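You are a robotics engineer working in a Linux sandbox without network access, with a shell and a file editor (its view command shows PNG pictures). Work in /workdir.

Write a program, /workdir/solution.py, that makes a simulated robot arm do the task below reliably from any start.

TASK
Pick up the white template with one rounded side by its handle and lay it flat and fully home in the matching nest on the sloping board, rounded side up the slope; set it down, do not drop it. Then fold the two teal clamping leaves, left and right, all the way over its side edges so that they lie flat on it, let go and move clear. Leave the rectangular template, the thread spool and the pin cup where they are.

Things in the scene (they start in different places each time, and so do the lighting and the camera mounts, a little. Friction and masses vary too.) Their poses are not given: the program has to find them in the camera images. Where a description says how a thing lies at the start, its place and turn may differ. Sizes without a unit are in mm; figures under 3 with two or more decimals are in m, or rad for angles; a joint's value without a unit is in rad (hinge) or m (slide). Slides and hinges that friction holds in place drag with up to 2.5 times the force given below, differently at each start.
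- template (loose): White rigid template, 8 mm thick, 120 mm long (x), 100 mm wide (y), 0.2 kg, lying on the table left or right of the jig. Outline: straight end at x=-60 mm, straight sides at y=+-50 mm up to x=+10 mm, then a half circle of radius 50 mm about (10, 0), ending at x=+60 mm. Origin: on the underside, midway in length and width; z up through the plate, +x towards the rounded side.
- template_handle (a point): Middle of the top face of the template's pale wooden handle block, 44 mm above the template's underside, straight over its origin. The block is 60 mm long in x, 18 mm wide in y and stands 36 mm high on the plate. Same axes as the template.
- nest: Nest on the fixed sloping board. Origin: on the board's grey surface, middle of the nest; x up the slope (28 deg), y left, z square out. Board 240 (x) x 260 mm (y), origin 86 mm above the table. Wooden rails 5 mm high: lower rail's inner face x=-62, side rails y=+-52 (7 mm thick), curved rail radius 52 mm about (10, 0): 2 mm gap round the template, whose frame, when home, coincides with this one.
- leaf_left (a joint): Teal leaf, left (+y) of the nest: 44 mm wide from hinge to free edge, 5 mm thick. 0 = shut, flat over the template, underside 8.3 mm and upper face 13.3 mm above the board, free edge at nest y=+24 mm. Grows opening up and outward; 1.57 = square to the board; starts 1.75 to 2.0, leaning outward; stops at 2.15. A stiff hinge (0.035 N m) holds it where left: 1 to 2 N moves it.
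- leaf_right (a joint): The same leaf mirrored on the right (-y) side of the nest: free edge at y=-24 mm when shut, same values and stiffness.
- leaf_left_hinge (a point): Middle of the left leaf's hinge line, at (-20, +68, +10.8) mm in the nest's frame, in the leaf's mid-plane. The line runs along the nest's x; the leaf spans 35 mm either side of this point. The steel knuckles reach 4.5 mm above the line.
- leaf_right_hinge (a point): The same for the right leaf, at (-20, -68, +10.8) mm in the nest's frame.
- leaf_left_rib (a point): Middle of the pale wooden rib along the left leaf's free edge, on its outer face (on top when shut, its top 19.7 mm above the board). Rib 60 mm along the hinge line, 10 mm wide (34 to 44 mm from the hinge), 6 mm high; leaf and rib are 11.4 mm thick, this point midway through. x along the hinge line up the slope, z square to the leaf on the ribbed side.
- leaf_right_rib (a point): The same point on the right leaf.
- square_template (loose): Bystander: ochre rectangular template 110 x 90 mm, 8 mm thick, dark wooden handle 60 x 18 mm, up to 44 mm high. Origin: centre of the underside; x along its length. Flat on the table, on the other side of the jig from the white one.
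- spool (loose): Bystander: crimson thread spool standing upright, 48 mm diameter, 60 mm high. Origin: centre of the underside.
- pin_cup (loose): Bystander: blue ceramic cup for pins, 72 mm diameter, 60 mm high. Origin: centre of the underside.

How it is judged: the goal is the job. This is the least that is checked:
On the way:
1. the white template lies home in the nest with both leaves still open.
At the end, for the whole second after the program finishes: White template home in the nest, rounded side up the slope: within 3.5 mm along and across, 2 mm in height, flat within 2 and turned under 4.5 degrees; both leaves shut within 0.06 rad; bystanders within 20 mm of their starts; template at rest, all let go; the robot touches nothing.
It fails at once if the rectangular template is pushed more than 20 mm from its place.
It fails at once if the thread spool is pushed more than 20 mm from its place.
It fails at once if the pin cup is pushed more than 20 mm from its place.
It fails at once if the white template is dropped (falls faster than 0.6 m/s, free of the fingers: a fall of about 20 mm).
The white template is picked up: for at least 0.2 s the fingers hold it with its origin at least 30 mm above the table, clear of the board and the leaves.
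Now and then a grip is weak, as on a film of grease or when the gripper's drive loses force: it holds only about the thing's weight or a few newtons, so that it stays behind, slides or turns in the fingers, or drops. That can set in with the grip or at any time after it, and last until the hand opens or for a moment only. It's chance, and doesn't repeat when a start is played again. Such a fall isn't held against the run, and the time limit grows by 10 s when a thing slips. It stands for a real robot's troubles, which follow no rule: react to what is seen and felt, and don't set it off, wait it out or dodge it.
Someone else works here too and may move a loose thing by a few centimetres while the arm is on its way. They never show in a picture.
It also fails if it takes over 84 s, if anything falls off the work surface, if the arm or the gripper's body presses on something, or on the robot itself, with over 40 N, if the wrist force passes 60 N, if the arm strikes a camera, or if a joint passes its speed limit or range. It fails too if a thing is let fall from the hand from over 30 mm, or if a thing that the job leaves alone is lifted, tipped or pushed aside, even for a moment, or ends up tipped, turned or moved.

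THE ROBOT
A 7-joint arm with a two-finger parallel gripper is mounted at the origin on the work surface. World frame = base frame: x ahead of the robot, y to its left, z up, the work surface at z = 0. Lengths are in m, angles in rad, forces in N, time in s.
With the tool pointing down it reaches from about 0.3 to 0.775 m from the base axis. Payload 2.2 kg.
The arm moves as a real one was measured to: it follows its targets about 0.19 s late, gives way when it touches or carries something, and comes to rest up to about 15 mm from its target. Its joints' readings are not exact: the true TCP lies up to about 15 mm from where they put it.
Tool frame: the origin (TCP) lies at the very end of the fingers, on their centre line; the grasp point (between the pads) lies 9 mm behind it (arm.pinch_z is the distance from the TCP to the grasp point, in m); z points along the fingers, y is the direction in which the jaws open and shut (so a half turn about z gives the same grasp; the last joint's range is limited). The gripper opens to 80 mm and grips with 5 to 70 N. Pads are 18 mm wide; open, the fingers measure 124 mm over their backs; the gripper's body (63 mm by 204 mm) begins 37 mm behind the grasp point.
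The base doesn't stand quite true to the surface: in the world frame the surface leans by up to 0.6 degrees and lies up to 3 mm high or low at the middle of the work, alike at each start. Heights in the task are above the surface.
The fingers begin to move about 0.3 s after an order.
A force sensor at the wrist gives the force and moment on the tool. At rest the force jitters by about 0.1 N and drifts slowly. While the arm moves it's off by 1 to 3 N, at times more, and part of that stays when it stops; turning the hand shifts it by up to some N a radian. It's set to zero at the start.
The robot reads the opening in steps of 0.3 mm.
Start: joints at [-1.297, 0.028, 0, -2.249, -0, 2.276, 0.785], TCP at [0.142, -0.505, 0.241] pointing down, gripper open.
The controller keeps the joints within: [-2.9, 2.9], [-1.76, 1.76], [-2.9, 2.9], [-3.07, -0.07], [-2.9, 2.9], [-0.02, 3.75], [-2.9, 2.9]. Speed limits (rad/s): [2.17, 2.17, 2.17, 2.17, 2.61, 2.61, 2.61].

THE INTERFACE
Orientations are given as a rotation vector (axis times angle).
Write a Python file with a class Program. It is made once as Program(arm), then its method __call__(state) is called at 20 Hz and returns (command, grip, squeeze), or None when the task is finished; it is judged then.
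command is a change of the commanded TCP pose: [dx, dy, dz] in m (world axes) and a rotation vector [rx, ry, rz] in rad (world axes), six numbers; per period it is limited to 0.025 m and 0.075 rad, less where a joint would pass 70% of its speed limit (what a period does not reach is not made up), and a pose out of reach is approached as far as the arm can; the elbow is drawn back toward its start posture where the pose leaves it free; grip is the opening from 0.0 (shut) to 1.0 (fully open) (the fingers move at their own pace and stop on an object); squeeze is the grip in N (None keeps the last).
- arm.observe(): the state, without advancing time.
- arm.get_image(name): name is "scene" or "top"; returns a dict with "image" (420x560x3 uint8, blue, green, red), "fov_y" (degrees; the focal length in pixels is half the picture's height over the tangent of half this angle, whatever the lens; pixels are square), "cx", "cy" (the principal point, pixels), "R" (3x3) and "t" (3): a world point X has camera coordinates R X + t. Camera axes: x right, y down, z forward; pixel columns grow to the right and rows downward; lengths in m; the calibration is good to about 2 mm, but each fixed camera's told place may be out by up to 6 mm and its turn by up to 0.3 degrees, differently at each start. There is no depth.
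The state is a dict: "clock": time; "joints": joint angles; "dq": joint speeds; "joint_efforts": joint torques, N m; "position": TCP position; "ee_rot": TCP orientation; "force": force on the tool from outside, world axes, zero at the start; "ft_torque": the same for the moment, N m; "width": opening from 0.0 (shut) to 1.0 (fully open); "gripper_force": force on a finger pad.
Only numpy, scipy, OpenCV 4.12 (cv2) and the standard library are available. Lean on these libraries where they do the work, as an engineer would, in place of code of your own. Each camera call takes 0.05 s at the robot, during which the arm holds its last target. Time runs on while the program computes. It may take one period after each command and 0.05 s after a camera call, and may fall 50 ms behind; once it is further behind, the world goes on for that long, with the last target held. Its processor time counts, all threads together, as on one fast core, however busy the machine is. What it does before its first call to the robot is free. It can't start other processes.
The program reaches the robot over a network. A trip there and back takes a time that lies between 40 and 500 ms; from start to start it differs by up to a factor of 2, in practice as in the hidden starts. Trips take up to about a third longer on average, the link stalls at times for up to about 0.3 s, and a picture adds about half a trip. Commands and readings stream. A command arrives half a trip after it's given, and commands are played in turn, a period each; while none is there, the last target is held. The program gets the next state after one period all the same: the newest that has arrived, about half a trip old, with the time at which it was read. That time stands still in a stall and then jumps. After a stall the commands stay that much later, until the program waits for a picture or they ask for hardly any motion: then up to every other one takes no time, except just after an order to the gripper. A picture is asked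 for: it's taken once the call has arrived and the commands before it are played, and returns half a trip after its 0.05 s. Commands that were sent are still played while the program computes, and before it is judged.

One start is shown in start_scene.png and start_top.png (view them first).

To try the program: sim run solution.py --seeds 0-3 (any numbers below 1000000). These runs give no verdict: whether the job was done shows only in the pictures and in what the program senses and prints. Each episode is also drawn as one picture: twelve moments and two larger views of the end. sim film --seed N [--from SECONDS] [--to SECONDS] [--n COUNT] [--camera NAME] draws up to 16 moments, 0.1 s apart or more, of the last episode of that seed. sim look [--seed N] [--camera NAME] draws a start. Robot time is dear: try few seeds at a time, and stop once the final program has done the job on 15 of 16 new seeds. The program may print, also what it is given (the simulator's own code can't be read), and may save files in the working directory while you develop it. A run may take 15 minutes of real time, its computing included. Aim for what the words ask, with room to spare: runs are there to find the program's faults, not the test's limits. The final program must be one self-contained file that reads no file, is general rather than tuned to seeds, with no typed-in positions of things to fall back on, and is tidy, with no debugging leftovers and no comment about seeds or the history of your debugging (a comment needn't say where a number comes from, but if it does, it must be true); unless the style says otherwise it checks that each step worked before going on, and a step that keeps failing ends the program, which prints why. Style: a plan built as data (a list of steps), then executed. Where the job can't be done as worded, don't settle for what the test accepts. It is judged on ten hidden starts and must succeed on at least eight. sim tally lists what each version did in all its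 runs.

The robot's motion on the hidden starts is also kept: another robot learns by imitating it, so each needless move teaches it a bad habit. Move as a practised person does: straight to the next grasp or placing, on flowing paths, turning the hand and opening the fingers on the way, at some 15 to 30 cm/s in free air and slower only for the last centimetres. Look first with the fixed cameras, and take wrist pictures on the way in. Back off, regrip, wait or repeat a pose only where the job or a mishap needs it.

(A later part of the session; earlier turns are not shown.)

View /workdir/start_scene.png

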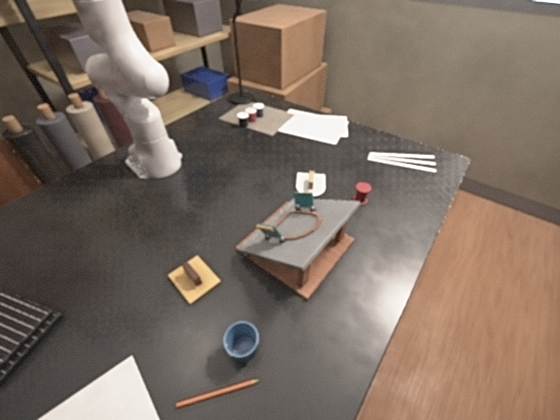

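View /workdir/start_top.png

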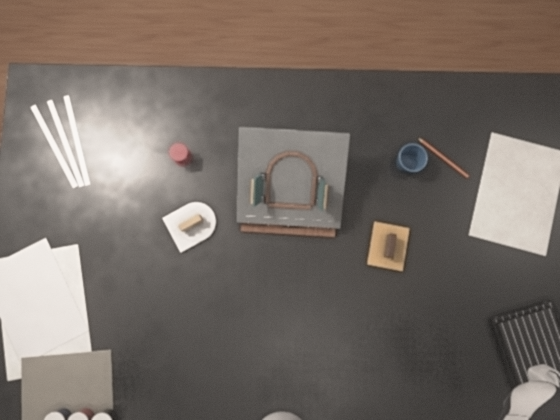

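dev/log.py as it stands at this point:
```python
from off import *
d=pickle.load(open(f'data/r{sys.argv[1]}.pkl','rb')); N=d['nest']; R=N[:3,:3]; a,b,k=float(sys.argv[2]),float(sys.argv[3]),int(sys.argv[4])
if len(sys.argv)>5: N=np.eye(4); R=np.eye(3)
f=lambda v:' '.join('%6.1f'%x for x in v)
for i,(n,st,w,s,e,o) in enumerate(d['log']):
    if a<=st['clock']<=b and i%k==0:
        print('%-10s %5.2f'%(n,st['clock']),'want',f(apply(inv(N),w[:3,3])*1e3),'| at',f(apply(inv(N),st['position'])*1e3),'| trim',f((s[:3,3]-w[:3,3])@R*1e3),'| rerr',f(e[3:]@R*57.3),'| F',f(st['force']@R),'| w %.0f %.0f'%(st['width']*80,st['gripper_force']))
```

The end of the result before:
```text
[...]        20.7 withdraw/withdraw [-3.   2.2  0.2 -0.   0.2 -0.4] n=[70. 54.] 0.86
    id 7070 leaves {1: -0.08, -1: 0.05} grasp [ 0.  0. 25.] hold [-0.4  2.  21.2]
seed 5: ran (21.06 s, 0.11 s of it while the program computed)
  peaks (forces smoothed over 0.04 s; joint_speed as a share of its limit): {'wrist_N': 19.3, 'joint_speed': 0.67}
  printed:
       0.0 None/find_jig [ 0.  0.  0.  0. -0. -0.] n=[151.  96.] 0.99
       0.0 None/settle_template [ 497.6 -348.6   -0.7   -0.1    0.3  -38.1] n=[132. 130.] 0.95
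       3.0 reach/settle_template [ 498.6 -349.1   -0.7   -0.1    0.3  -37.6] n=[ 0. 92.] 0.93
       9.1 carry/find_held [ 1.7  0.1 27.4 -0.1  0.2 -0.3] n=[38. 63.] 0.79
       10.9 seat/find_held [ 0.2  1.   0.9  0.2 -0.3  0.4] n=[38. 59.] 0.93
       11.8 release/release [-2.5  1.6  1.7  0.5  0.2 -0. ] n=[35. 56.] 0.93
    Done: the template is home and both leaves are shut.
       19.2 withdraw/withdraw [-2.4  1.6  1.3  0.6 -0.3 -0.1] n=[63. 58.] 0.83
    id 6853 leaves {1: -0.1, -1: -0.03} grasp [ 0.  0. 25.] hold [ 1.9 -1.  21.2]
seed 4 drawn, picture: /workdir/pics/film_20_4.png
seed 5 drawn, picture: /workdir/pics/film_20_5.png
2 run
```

```bash
cd /workdir; python3 dev/log.py 7070 10 22 2; python3 - <<'E'
import pickle,numpy as np
for n in('7070','6853'):
    d=pickle.load(open(f'/workdir/data/r{n}.pkl','rb'))
    print([(l[0],round(l[1]['clock'],1),int(abs(l[1]['dq']).argmax())+1,round(abs(l[1]['dq']).max(),1)) for l in d['log'] if abs(l[1]['dq']).max()>1.1])
E
```

View /workdir/pics/film_20_4.png

```text
carry      10.02 want    0.5    0.0   67.5 | at   -5.8   12.2   97.1 | trim    6.7   -0.5   -0.7 | rerr   -0.3   -0.0    0.6 | F   -0.8   -1.8   -2.0 | w 18 45
carry      10.12 want    0.6    0.0   59.1 | at   -2.8    0.3   92.5 | trim    6.9    0.1   -1.2 | rerr   -0.2    0.1    0.4 | F   -0.7   -1.5   -2.0 | w 18 45
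carry      10.22 want    0.6    0.0   52.7 | at   -2.3   -4.1   84.4 | trim    7.0    0.7   -1.6 | rerr   -0.1    0.1    0.0 | F   -0.5   -0.3   -1.9 | w 18 45
carry      10.32 want    0.6    0.0   48.4 | at   -2.2   -3.7   74.4 | trim    7.1    1.0   -1.7 | rerr   -0.0   -0.0   -0.3 | F   -1.0    0.2   -3.0 | w 18 45
carry      10.41 want    0.6    0.0   46.3 | at   -2.0   -3.2   65.0 | trim    7.2    1.1   -1.8 | rerr    0.0   -0.1   -0.4 | F   -1.5    0.1   -2.9 | w 18 45
carry      10.52 want    0.6    0.0   45.6 | at   -1.7   -3.2   55.3 | trim    7.2    1.5   -1.9 | rerr    0.1   -0.2   -0.1 | F   -1.1    0.0   -3.3 | w 18 45
carry      10.62 want    0.6    0.0   45.6 | at   -1.3   -3.0   48.7 | trim    7.0    2.0   -1.7 | rerr    0.1   -0.2   -0.0 | F   -0.9    0.1   -2.9 | w 18 45
seat       11.04 want    0.5    0.1   45.3 | at    0.4   -0.7   42.3 | trim    6.8    2.5   -1.4 | rerr    0.1   -0.1    0.0 | F   -1.0    0.2   -2.4 | w 18 45
seat       11.14 want    0.1    0.4   43.7 | at    0.4   -0.5   42.3 | trim    7.2    2.8   -1.2 | rerr    0.1   -0.1    0.0 | F   -0.6    0.1   -2.6 | w 18 45
seat       11.24 want   -0.6    1.1   40.9 | at    0.6   -0.5   42.4 | trim    7.3    2.9   -0.8 | rerr    0.1   -0.1    0.1 | F   -1.0   -0.1   -2.4 | w 18 45
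seat       11.34 want   -1.4    1.8   37.8 | at    0.8    0.1   42.4 | trim    7.2    3.0   -0.5 | rerr    0.0   -0.1    0.1 | F   -0.8   -0.0   -2.2 | w 18 45
seat       11.43 want   -1.9    2.3   35.1 | at    0.7    1.0   42.0 | trim    7.1    2.9   -0.4 | rerr    0.0   -0.1    0.1 | F   -0.7    0.0   -2.3 | w 18 45
seat       11.54 want   -2.1    2.5   32.7 | at   -0.2    2.3   40.6 | trim    7.0    2.8   -0.4 | rerr   -0.0   -0.1    0.1 | F   -1.0    0.3   -2.5 | w 18 45
seat       11.64 want   -2.1    2.5   30.5 | at   -1.4    3.3   38.4 | trim    7.0    2.7   -0.5 | rerr   -0.1   -0.1    0.1 | F   -0.6    0.1   -3.0 | w 18 45
seat       11.73 want   -2.1    2.5   29.4 | at   -2.4    3.8   35.9 | trim    6.9    2.4   -0.5 | rerr   -0.1   -0.1    0.0 | F   -0.5    0.4   -2.7 | w 18 45
seat       11.83 want   -2.1    2.5   29.4 | at   -3.0    3.7   33.2 | trim    6.6    2.2   -0.2 | rerr   -0.0   -0.1    0.0 | F   -0.7   -0.1   -2.5 | w 18 45
seat       11.94 want   -2.1    2.5   29.4 | at   -3.1    3.1   30.6 | trim    6.3    2.0    0.1 | rerr    0.0   -0.1    0.0 | F   -0.3   -0.2   -2.5 | w 18 45
seat       12.04 want   -2.1    2.5   27.2 | at   -3.0    2.6   28.9 | trim    7.1    2.0   -0.5 | rerr    0.1   -0.1    0.0 | F   -0.6   -0.2   -2.9 | w 18 45
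seat       12.14 want   -2.1    2.5   25.0 | at   -3.0    2.3   28.2 | trim    7.4    1.9   -0.5 | rerr    0.1   -0.0    0.0 | F   -0.6   -0.2   -2.7 | w 18 45
seat       12.24 want   -2.1    2.5   22.8 | at   -2.7    2.1   27.9 | trim    7.5    1.8   -0.4 | rerr    0.1    0.0   -0.0 | F   -0.7    0.5   -2.6 | w 18 45
seat       12.34 want   -2.1    2.5   20.6 | at   -2.2    1.6   27.1 | trim    7.6    1.6   -0.4 | rerr    0.1    0.0   -0.0 | F   -0.4    0.4   -2.1 | w 18 45
seat       12.44 want   -2.1    2.5   18.4 | at   -1.8    0.9   25.6 | trim    7.6    1.6   -0.5 | rerr    0.2    0.1   -0.0 | F   -0.8    0.0   -2.4 | w 18 45
seat       12.53 want   -2.1    2.5   16.2 | at   -1.6    0.7   23.9 | trim    7.5    1.6   -0.5 | rerr    0.2    0.1   -0.0 | F   -0.5   -0.3   -2.4 | w 18 45
release    12.64 want   -1.2    1.5   21.6 | at   -1.5    1.3   21.9 | trim    6.8    1.5   -1.3 | rerr    0.1    0.0    0.0 | F   -1.1   -0.9    4.2 | w 18 45
release    13.06 want   -1.2    1.5   21.6 | at   -1.2    1.5   21.6 | trim    5.4    1.4   -3.0 | rerr   -0.0   -0.0    0.0 | F   -3.2   -1.5    9.7 | w 18 45
release    13.16 want   -1.2    1.5   21.6 | at   -1.2    1.5   21.6 | trim    4.6    1.4   -4.0 | rerr   -0.0    0.0   -0.0 | F   -3.2   -0.5    8.3 | w 18 45
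release    13.27 want   -1.2    1.5   21.6 | at   -1.1    1.5   21.7 | trim    4.1    1.4   -4.5 | rerr   -0.0    0.0   -0.0 | F   -3.2   -0.1    8.1 | w 18 45
release    13.36 want   -1.2    1.5   21.6 | at   -0.9    1.5   21.6 | trim    3.7    1.4   -4.6 | rerr   -0.0    0.0   -0.0 | F    0.2    0.1   -0.3 | w 18 0
fold left  13.47 want   -1.2    1.5   21.8 | at    0.3    1.0   21.5 | trim    3.2    1.4   -4.2 | rerr   -0.0    0.2   -0.0 | F    0.8    0.1   -0.1 | w 26 0
fold left  13.89 want   -1.2    1.6   24.2 | at    0.3    0.1   20.4 | trim    0.8    1.3    1.0 | rerr    0.0    0.3   -0.0 | F    0.7    0.2   -0.1 | w 42 0
fold left  13.98 want   -1.2    1.9   32.2 | at    0.4    0.1   20.4 | trim   -2.4    1.4    7.8 | rerr    0.0    0.3   -0.0 | F    0.6    0.1    0.1 | w 42 0
fold left  14.08 want   -1.2    2.3   45.8 | at    0.5   -0.0   20.4 | trim   -3.0    1.7    9.1 | rerr    0.0    0.3    0.0 | F    0.8    0.1   -0.2 | w 42 0
fold left  14.19 want   -1.4    3.9   61.0 | at    1.0    1.0   21.4 | trim   -3.3    1.8    9.3 | rerr   -0.0    0.4    0.0 | F    0.7    0.2   -0.9 | w 42 0
fold left  14.29 want   -2.7   11.3   72.7 | at    1.6    2.3   26.6 | trim   -3.7    2.0    9.1 | rerr    0.1    0.4   -0.1 | F   -0.1   -0.4   -1.5 | w 42 0
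fold left  14.39 want   -5.7   28.3   78.6 | at    3.1    3.8   37.3 | trim   -4.0    2.2    8.8 | rerr    0.4    0.2   -0.2 | F    0.5   -0.1   -1.0 | w 42 0
fold left  14.49 want  -10.1   52.7   80.0 | at    5.2    5.9   52.0 | trim   -3.6    2.4    4.7 | rerr    0.6    0.2   -0.5 | F    0.9   -1.2    0.5 | w 42 0
fold left  14.59 want  -14.7   78.4   79.4 | at    5.7   11.8   67.0 | trim   -1.1    3.0   -0.4 | rerr    0.7    0.2   -0.4 | F    1.0   -1.7    0.8 | w 42 0
fold left  14.69 want  -18.1  100.2   76.0 | at    2.7   26.5   78.1 | trim    2.1    3.7   -3.1 | rerr    0.3    0.2    0.1 | F    0.4   -1.4    0.8 | w 42 0
fold left  14.79 want  -19.7  114.7   67.6 | at   -3.8   50.5   82.7 | trim    2.3    3.9   -4.2 | rerr   -0.2   -0.1    0.4 | F    1.2   -1.0   -0.1 | w 42 0
fold left  14.89 want  -20.0  120.8   55.2 | at  -12.9   77.9   83.4 | trim    2.5    2.7   -5.4 | rerr   -0.7   -0.7    0.4 | F   -0.1    0.3   -1.2 | w 34 0
fold left  14.99 want  -20.0  120.2   44.0 | at  -18.7  102.8   80.9 | trim    2.8    2.1   -5.6 | rerr   -1.0   -0.9    0.3 | F   -0.0    1.4    0.9 | w 25 0
fold left  15.09 want  -20.0  115.1   38.0 | at  -21.8  118.8   74.1 | trim    2.8    2.0   -5.8 | rerr   -0.9   -0.8    0.1 | F   -0.4    0.9   -0.1 | w 15 0
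fold left  15.19 want  -20.0  107.8   36.7 | at  -22.1  124.4   63.4 | trim   -0.1   -0.1   -2.6 | rerr   -0.5   -0.5   -0.3 | F    0.5    0.9   -0.4 | w 5 0
fold left  15.29 want  -20.0   99.8   37.0 | at  -21.9  123.1   51.1 | trim   -3.0   -2.6    3.7 | rerr   -0.2   -0.1   -0.7 | F    0.7    0.8    0.0 | w 1 0
fold left  15.39 want  -20.0   91.8   37.3 | at  -21.8  116.9   40.6 | trim   -3.3   -3.1    5.5 | rerr    0.1    0.1   -0.5 | F    1.4    0.3   -1.0 | w 1 0
fold left  15.48 want  -20.0   83.8   37.6 | at  -21.8  108.7   35.2 | trim   -3.3   -3.1    6.0 | rerr    0.1    0.3   -0.3 | F   -0.6    1.5    0.5 | w 1 2
fold left  15.58 want  -20.0   75.9   37.2 | at  -21.7  106.2   36.4 | trim   -3.2   -3.1    6.1 | rerr   -0.6    0.7   -0.5 | F   -0.9    4.4    3.9 | w 1 3
fold left  15.69 want  -20.0   68.3   35.4 | at  -21.7  101.0   38.6 | trim   -3.2   -3.1    6.0 | rerr   -0.9    0.6   -0.6 | F   -2.0    4.2    5.7 | w 1 3
fold left  15.79 want  -20.0   61.6   31.8 | at  -21.7   93.2   40.6 | trim   -3.0   -2.7    3.4 | rerr   -1.0    0.5   -0.5 | F   -1.6    3.0    4.9 | w 1 2
fold left  15.89 want  -20.0   56.2   26.6 | at  -21.4   82.8   40.8 | trim   -1.3   -1.4   -2.1 | rerr   -0.8    0.4   -0.4 | F   -0.6    2.0    2.2 | w 1 1
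fold left  15.98 want  -20.0   52.7   21.0 | at  -21.4   73.4   39.1 | trim    2.1    0.3   -5.8 | rerr   -0.6    0.3   -0.3 | F   -0.2    2.3   -2.0 | w 1 2
fold left  16.09 want  -20.0   51.2   16.4 | at  -21.5   65.7   35.5 | trim    3.4    0.9   -7.0 | rerr   -0.6    0.3   -0.2 | F    1.3    3.0   -1.7 | w 1 2
fold left  16.19 want  -20.0   50.7   13.1 | at  -21.4   60.3   30.9 | trim    3.6    0.9   -7.2 | rerr   -0.5    0.4   -0.1 | F    0.2    2.0    0.3 | w 1 1
fold left  16.29 want  -20.0   50.6   10.2 | at  -21.2   56.4   25.9 | trim    3.7    0.8   -7.2 | rerr   -0.2    0.2    0.1 | F   -0.6    0.7    1.4 | w 1 1
fold left  16.38 want  -20.0   50.6    7.3 | at  -20.6   54.2   21.1 | trim    3.7    0.6   -7.2 | rerr   -0.0    0.1    0.1 | F   -0.1    1.1    1.0 | w 1 1
fold left  16.48 want  -20.0   50.5    4.5 | at  -20.5   52.9   16.2 | trim    3.7    0.4   -7.3 | rerr    0.2   -0.0    0.1 | F   -0.3    1.0    2.3 | w 1 1
fold left  16.59 want  -20.0   50.4    3.0 | at  -20.4   52.4   12.3 | trim    3.7    0.2   -7.2 | rerr    0.2   -0.0    0.2 | F  -10.1   -4.7   34.9 | w 1 19
fold right 16.69 want  -20.5   52.4   12.6 | at  -20.5   52.4   12.5 | trim    3.5    0.1   -6.9 | rerr    0.0    0.0    0.0 | F   -5.0   -1.3   17.4 | w 1 9
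fold right 16.79 want  -20.5   52.5   15.1 | at  -20.5   52.4   12.4 | trim    1.3   -0.4   -1.6 | rerr   -0.1   -0.0    0.0 | F   -6.6   -1.6   21.3 | w 1 11
fold right 16.89 want  -20.5   52.7   23.1 | at  -20.4   52.4   12.4 | trim   -1.9   -0.9    5.4 | rerr   -0.2   -0.0    0.0 | F   -6.4   -1.6   21.0 | w 1 11
fold right 16.99 want  -20.5   53.1   36.6 | at  -20.4   52.4   12.6 | trim   -2.2   -0.9    6.6 | rerr   -0.2   -0.0    0.1 | F   -3.8   -0.5   10.2 | w 1 5
fold right 17.09 want  -20.5   53.4   52.4 | at  -20.2   52.5   12.8 | trim   -2.3   -0.9    6.8 | rerr   -0.1    0.0    0.2 | F    0.2    0.4   -0.1 | w 1 0
fold right 17.19 want  -20.5   50.9   66.6 | at  -18.7   51.8   15.1 | trim   -2.5   -0.9    6.8 | rerr    0.1    0.2    0.2 | F    0.6   -0.1   -0.8 | w 1 0
fold right 17.29 want  -20.4   39.9   76.0 | at  -16.8   51.3   22.2 | trim   -2.4   -2.1    6.6 | rerr    0.6    0.2    0.1 | F    0.4   -0.3   -0.6 | w 1 0
fold right 17.39 want  -20.4   19.1   79.5 | at  -14.0   52.0   34.9 | trim   -3.0   -2.9    5.7 | rerr    1.0    0.2   -0.1 | F    1.1   -0.1   -0.5 | w 1 0
fold right 17.48 want  -20.3   -7.1   80.0 | at  -11.7   52.5   49.2 | trim   -3.4   -3.1    5.4 | rerr    1.1    0.3   -0.1 | F    1.2    0.5   -0.4 | w 1 0
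fold right 17.59 want  -20.2  -34.1   80.0 | at  -11.1   49.4   64.5 | trim   -3.8   -3.1    5.3 | rerr    0.7    0.4   -0.2 | F    1.4    1.9    1.0 | w 1 0
fold right 17.69 want  -20.1  -61.0   79.9 | at  -14.1   35.4   72.5 | trim   -4.1   -2.9    5.4 | rerr    0.4    0.1   -0.3 | F    1.1    2.0    0.5 | w 1 0
fold right 17.79 want  -20.1  -85.7   78.2 | at  -17.6   11.5   74.9 | trim   -4.2   -2.7    5.5 | rerr    0.2   -0.1   -0.2 | F    1.0    0.9    0.5 | w 1 0
fold right 17.89 want  -20.0 -104.4   72.5 | at  -20.3  -15.3   74.5 | trim   -3.3   -2.2    2.5 | rerr    0.2   -0.2    0.0 | F    0.0    0.6   -0.2 | w 1 0
fold right 17.99 want  -20.0 -114.7   61.7 | at  -21.9  -39.5   74.0 | trim    1.5   -1.3   -4.8 | rerr    0.2   -0.2    0.2 | F    0.5   -0.1   -0.8 | w 1 0
fold right 18.08 want  -20.0 -117.3   49.2 | at  -22.3  -58.8   73.8 | trim    2.7   -1.2   -6.3 | rerr    0.1   -0.2    0.2 | F    1.5   -0.5   -0.4 | w 1 0
fold right 18.18 want  -20.0 -114.2   40.3 | at  -21.8  -79.1   73.1 | trim    2.9    0.3   -6.6 | rerr    0.2   -0.1    0.1 | F    0.8   -1.0    0.2 | w 1 0
fold right 18.28 want  -20.0 -107.7   36.9 | at  -21.6  -96.5   70.2 | trim    3.1    0.9   -6.7 | rerr    0.6    0.1    0.0 | F   -0.1   -1.4   -0.2 | w 1 0
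fold right 18.39 want  -20.0  -99.9   36.8 | at  -20.8 -104.6   61.6 | trim    2.8    0.8   -6.1 | rerr    0.8    0.1   -0.1 | F    0.6   -1.9    0.3 | w 1 0
fold right 18.48 want  -20.0  -91.9   37.2 | at  -20.5 -103.2   51.6 | trim    1.8    0.3   -4.6 | rerr    0.7   -0.0   -0.2 | F    0.7   -0.4   -0.4 | w 1 0
fold right 18.59 want  -20.0  -84.0   37.5 | at  -20.6 -105.7   46.5 | trim    0.6   -0.1   -3.2 | rerr    0.9    0.1    0.5 | F   -3.0   -8.0   12.6 | w 1 7
fold right 18.69 want  -20.0  -76.0   37.5 | at  -20.5 -105.8   46.1 | trim   -0.4   -0.1   -2.5 | rerr    1.1    0.2    1.1 | F   -6.0  -12.0   16.9 | w 1 10
fold right 18.78 want  -20.0  -68.2   36.5 | at  -20.6 -105.5   46.1 | trim   -0.4   -0.1   -4.2 | rerr    1.4    0.2    1.6 | F   -5.9  -15.0   18.3 | w 1 12
fold right 18.89 want  -20.0  -61.0   33.9 | at  -20.7 -104.9   46.4 | trim    1.4    0.3   -7.6 | rerr    1.7    0.2    2.1 | F   -5.6  -17.7   20.3 | w 1 13
fold right 18.98 want  -20.0  -54.8   29.4 | at  -20.7 -102.7   47.8 | trim    2.9    1.1   -9.5 | rerr    1.9    0.3    2.3 | F   -6.4  -18.8   23.8 | w 1 15
fold right 19.09 want  -20.0  -50.3   23.8 | at  -20.7  -96.9   50.7 | trim    3.1    2.2  -10.5 | rerr    1.9    0.5    2.3 | F   -8.8  -17.9   31.5 | w 1 18
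fold right 19.19 want  -20.0  -47.8   18.5 | at  -20.5  -86.3   53.8 | trim    3.2    3.2  -11.4 | rerr    1.5    0.7    2.0 | F  -11.2  -11.4   36.5 | w 1 18
fold right 19.29 want  -20.0  -47.0   14.6 | at  -20.4  -64.9   53.3 | trim    3.2    3.5  -12.4 | rerr    0.5    0.7    0.7 | F    0.1   -2.6    3.3 | w 1 1
fold right 19.39 want  -20.0  -46.8   11.6 | at  -19.5  -43.0   42.7 | trim    3.1    2.5  -12.3 | rerr   -0.3    0.4   -0.2 | F    0.4   -0.3    2.7 | w 1 1
fold right 19.49 want  -20.0  -46.7    8.8 | at  -19.3  -30.5   28.7 | trim    3.0    0.7  -12.2 | rerr   -0.5   -0.0   -0.8 | F    0.9   -0.8    1.1 | w 1 1
fold right 19.58 want  -20.0  -46.7    7.3 | at  -19.3  -26.8   18.2 | trim    2.9   -1.6  -12.1 | rerr   -0.5   -0.1   -1.1 | F  -31.7  -10.0  121.5 | w 1 66
withdraw   19.69 want  -19.4  -26.9   18.8 | at  -19.4  -26.9   18.7 | trim    2.7   -3.5  -12.4 | rerr    0.0    0.0    0.0 | F   -3.8   -1.6   17.4 | w 1 9
withdraw   19.78 want  -19.4  -26.8   20.3 | at  -19.4  -26.9   18.7 | trim    1.6   -2.7   -8.7 | rerr   -0.0   -0.0    0.0 | F   -4.1   -0.6   18.6 | w 1 9
withdraw   19.89 want  -19.4  -26.5   25.8 | at  -19.4  -26.9   18.7 | trim   -1.9   -2.8   -0.5 | rerr   -0.1    0.0    0.1 | F   -6.1   -0.0   23.6 | w 1 12
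withdraw   19.99 want  -19.5  -26.1   36.6 | at  -19.3  -26.5   18.8 | trim   -2.7   -2.8    1.5 | rerr   -0.1    0.0    0.1 | F   -4.7   -7.4   15.3 | w 1 8
withdraw   20.09 want  -19.9  -25.5   53.1 | at  -19.2  -26.5   19.0 | trim   -2.9   -2.9    1.8 | rerr   -0.0    0.1    0.1 | F   -2.7   -6.9    8.4 | w 1 4
withdraw   20.19 want  -21.0  -25.1   74.0 | at  -19.2  -23.3   19.7 | trim   -2.9   -3.1    1.9 | rerr   -0.0    0.1   -0.1 | F    0.9   -1.5   -0.5 | w 1 0
withdraw   20.28 want  -22.5  -25.0   95.9 | at  -19.1  -21.9   21.8 | trim   -3.0   -3.3    2.2 | rerr    0.3   -0.3   -0.2 | F    0.5   -3.5   -1.5 | w 1 1
withdraw   20.39 want  -24.0  -24.9  113.2 | at  -17.8  -20.0   29.6 | trim   -3.1   -3.3    2.5 | rerr    0.6   -0.6   -0.6 | F    0.6   -2.1   -2.7 | w 1 1
withdraw   20.49 want  -24.8  -24.9  122.3 | at  -15.4  -18.6   44.1 | trim   -3.3   -3.2    2.8 | rerr    1.0   -0.6   -1.4 | F   -0.1   -2.0   -1.8 | w 1 0
withdraw   20.59 want  -25.0  -24.9  124.8 | at  -11.3  -16.3   65.3 | trim   -3.6   -3.1    3.0 | rerr    1.2   -0.1   -1.9 | F    1.2   -1.0   -0.5 | w 1 0
end        20.69 want  -25.0  -24.9  125.0 | at   -8.6  -11.9   88.4 | trim   -3.8   -3.1    3.0 | rerr    1.2    0.1   -2.0 | F    1.3   -0.1    0.6 | w 1 0
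[('fold right', 17.8, 1, np.float64(1.3)), ('fold right', 17.8, 1, np.float64(1.4)), ('fold right', 17.9, 1, np.float64(1.5)), ('fold right', 17.9, 1, np.float64(1.5)), ('fold right', 18.0, 1, np.float64(1.5)), ('fold right', 18.0, 1, np.float64(1.5)), ('fold right', 18.1, 1, np.float64(1.5)), ('fold right', 18.1, 1, np.float64(1.3)), ('withdraw', 20.6, 1, np.float64(1.3)), ('withdraw', 20.6, 1, np.float64(1.4)), ('end', 20.7, 3, np.float64(1.3))]
[('fold left', 13.1, 1, np.float64(1.1)), ('fold right', 16.1, 1, np.float64(1.3)), ('fold right', 16.1, 1, np.float64(1.4)), ('fold right', 16.2, 1, np.float64(1.4)), ('fold right', 16.2, 1, np.float64(1.5)), ('fold right', 16.3, 1, np.float64(1.4)), ('fold right', 16.3, 1, np.float64(1.3)), ('fold right', 16.4, 1, np.float64(1.2))]
```

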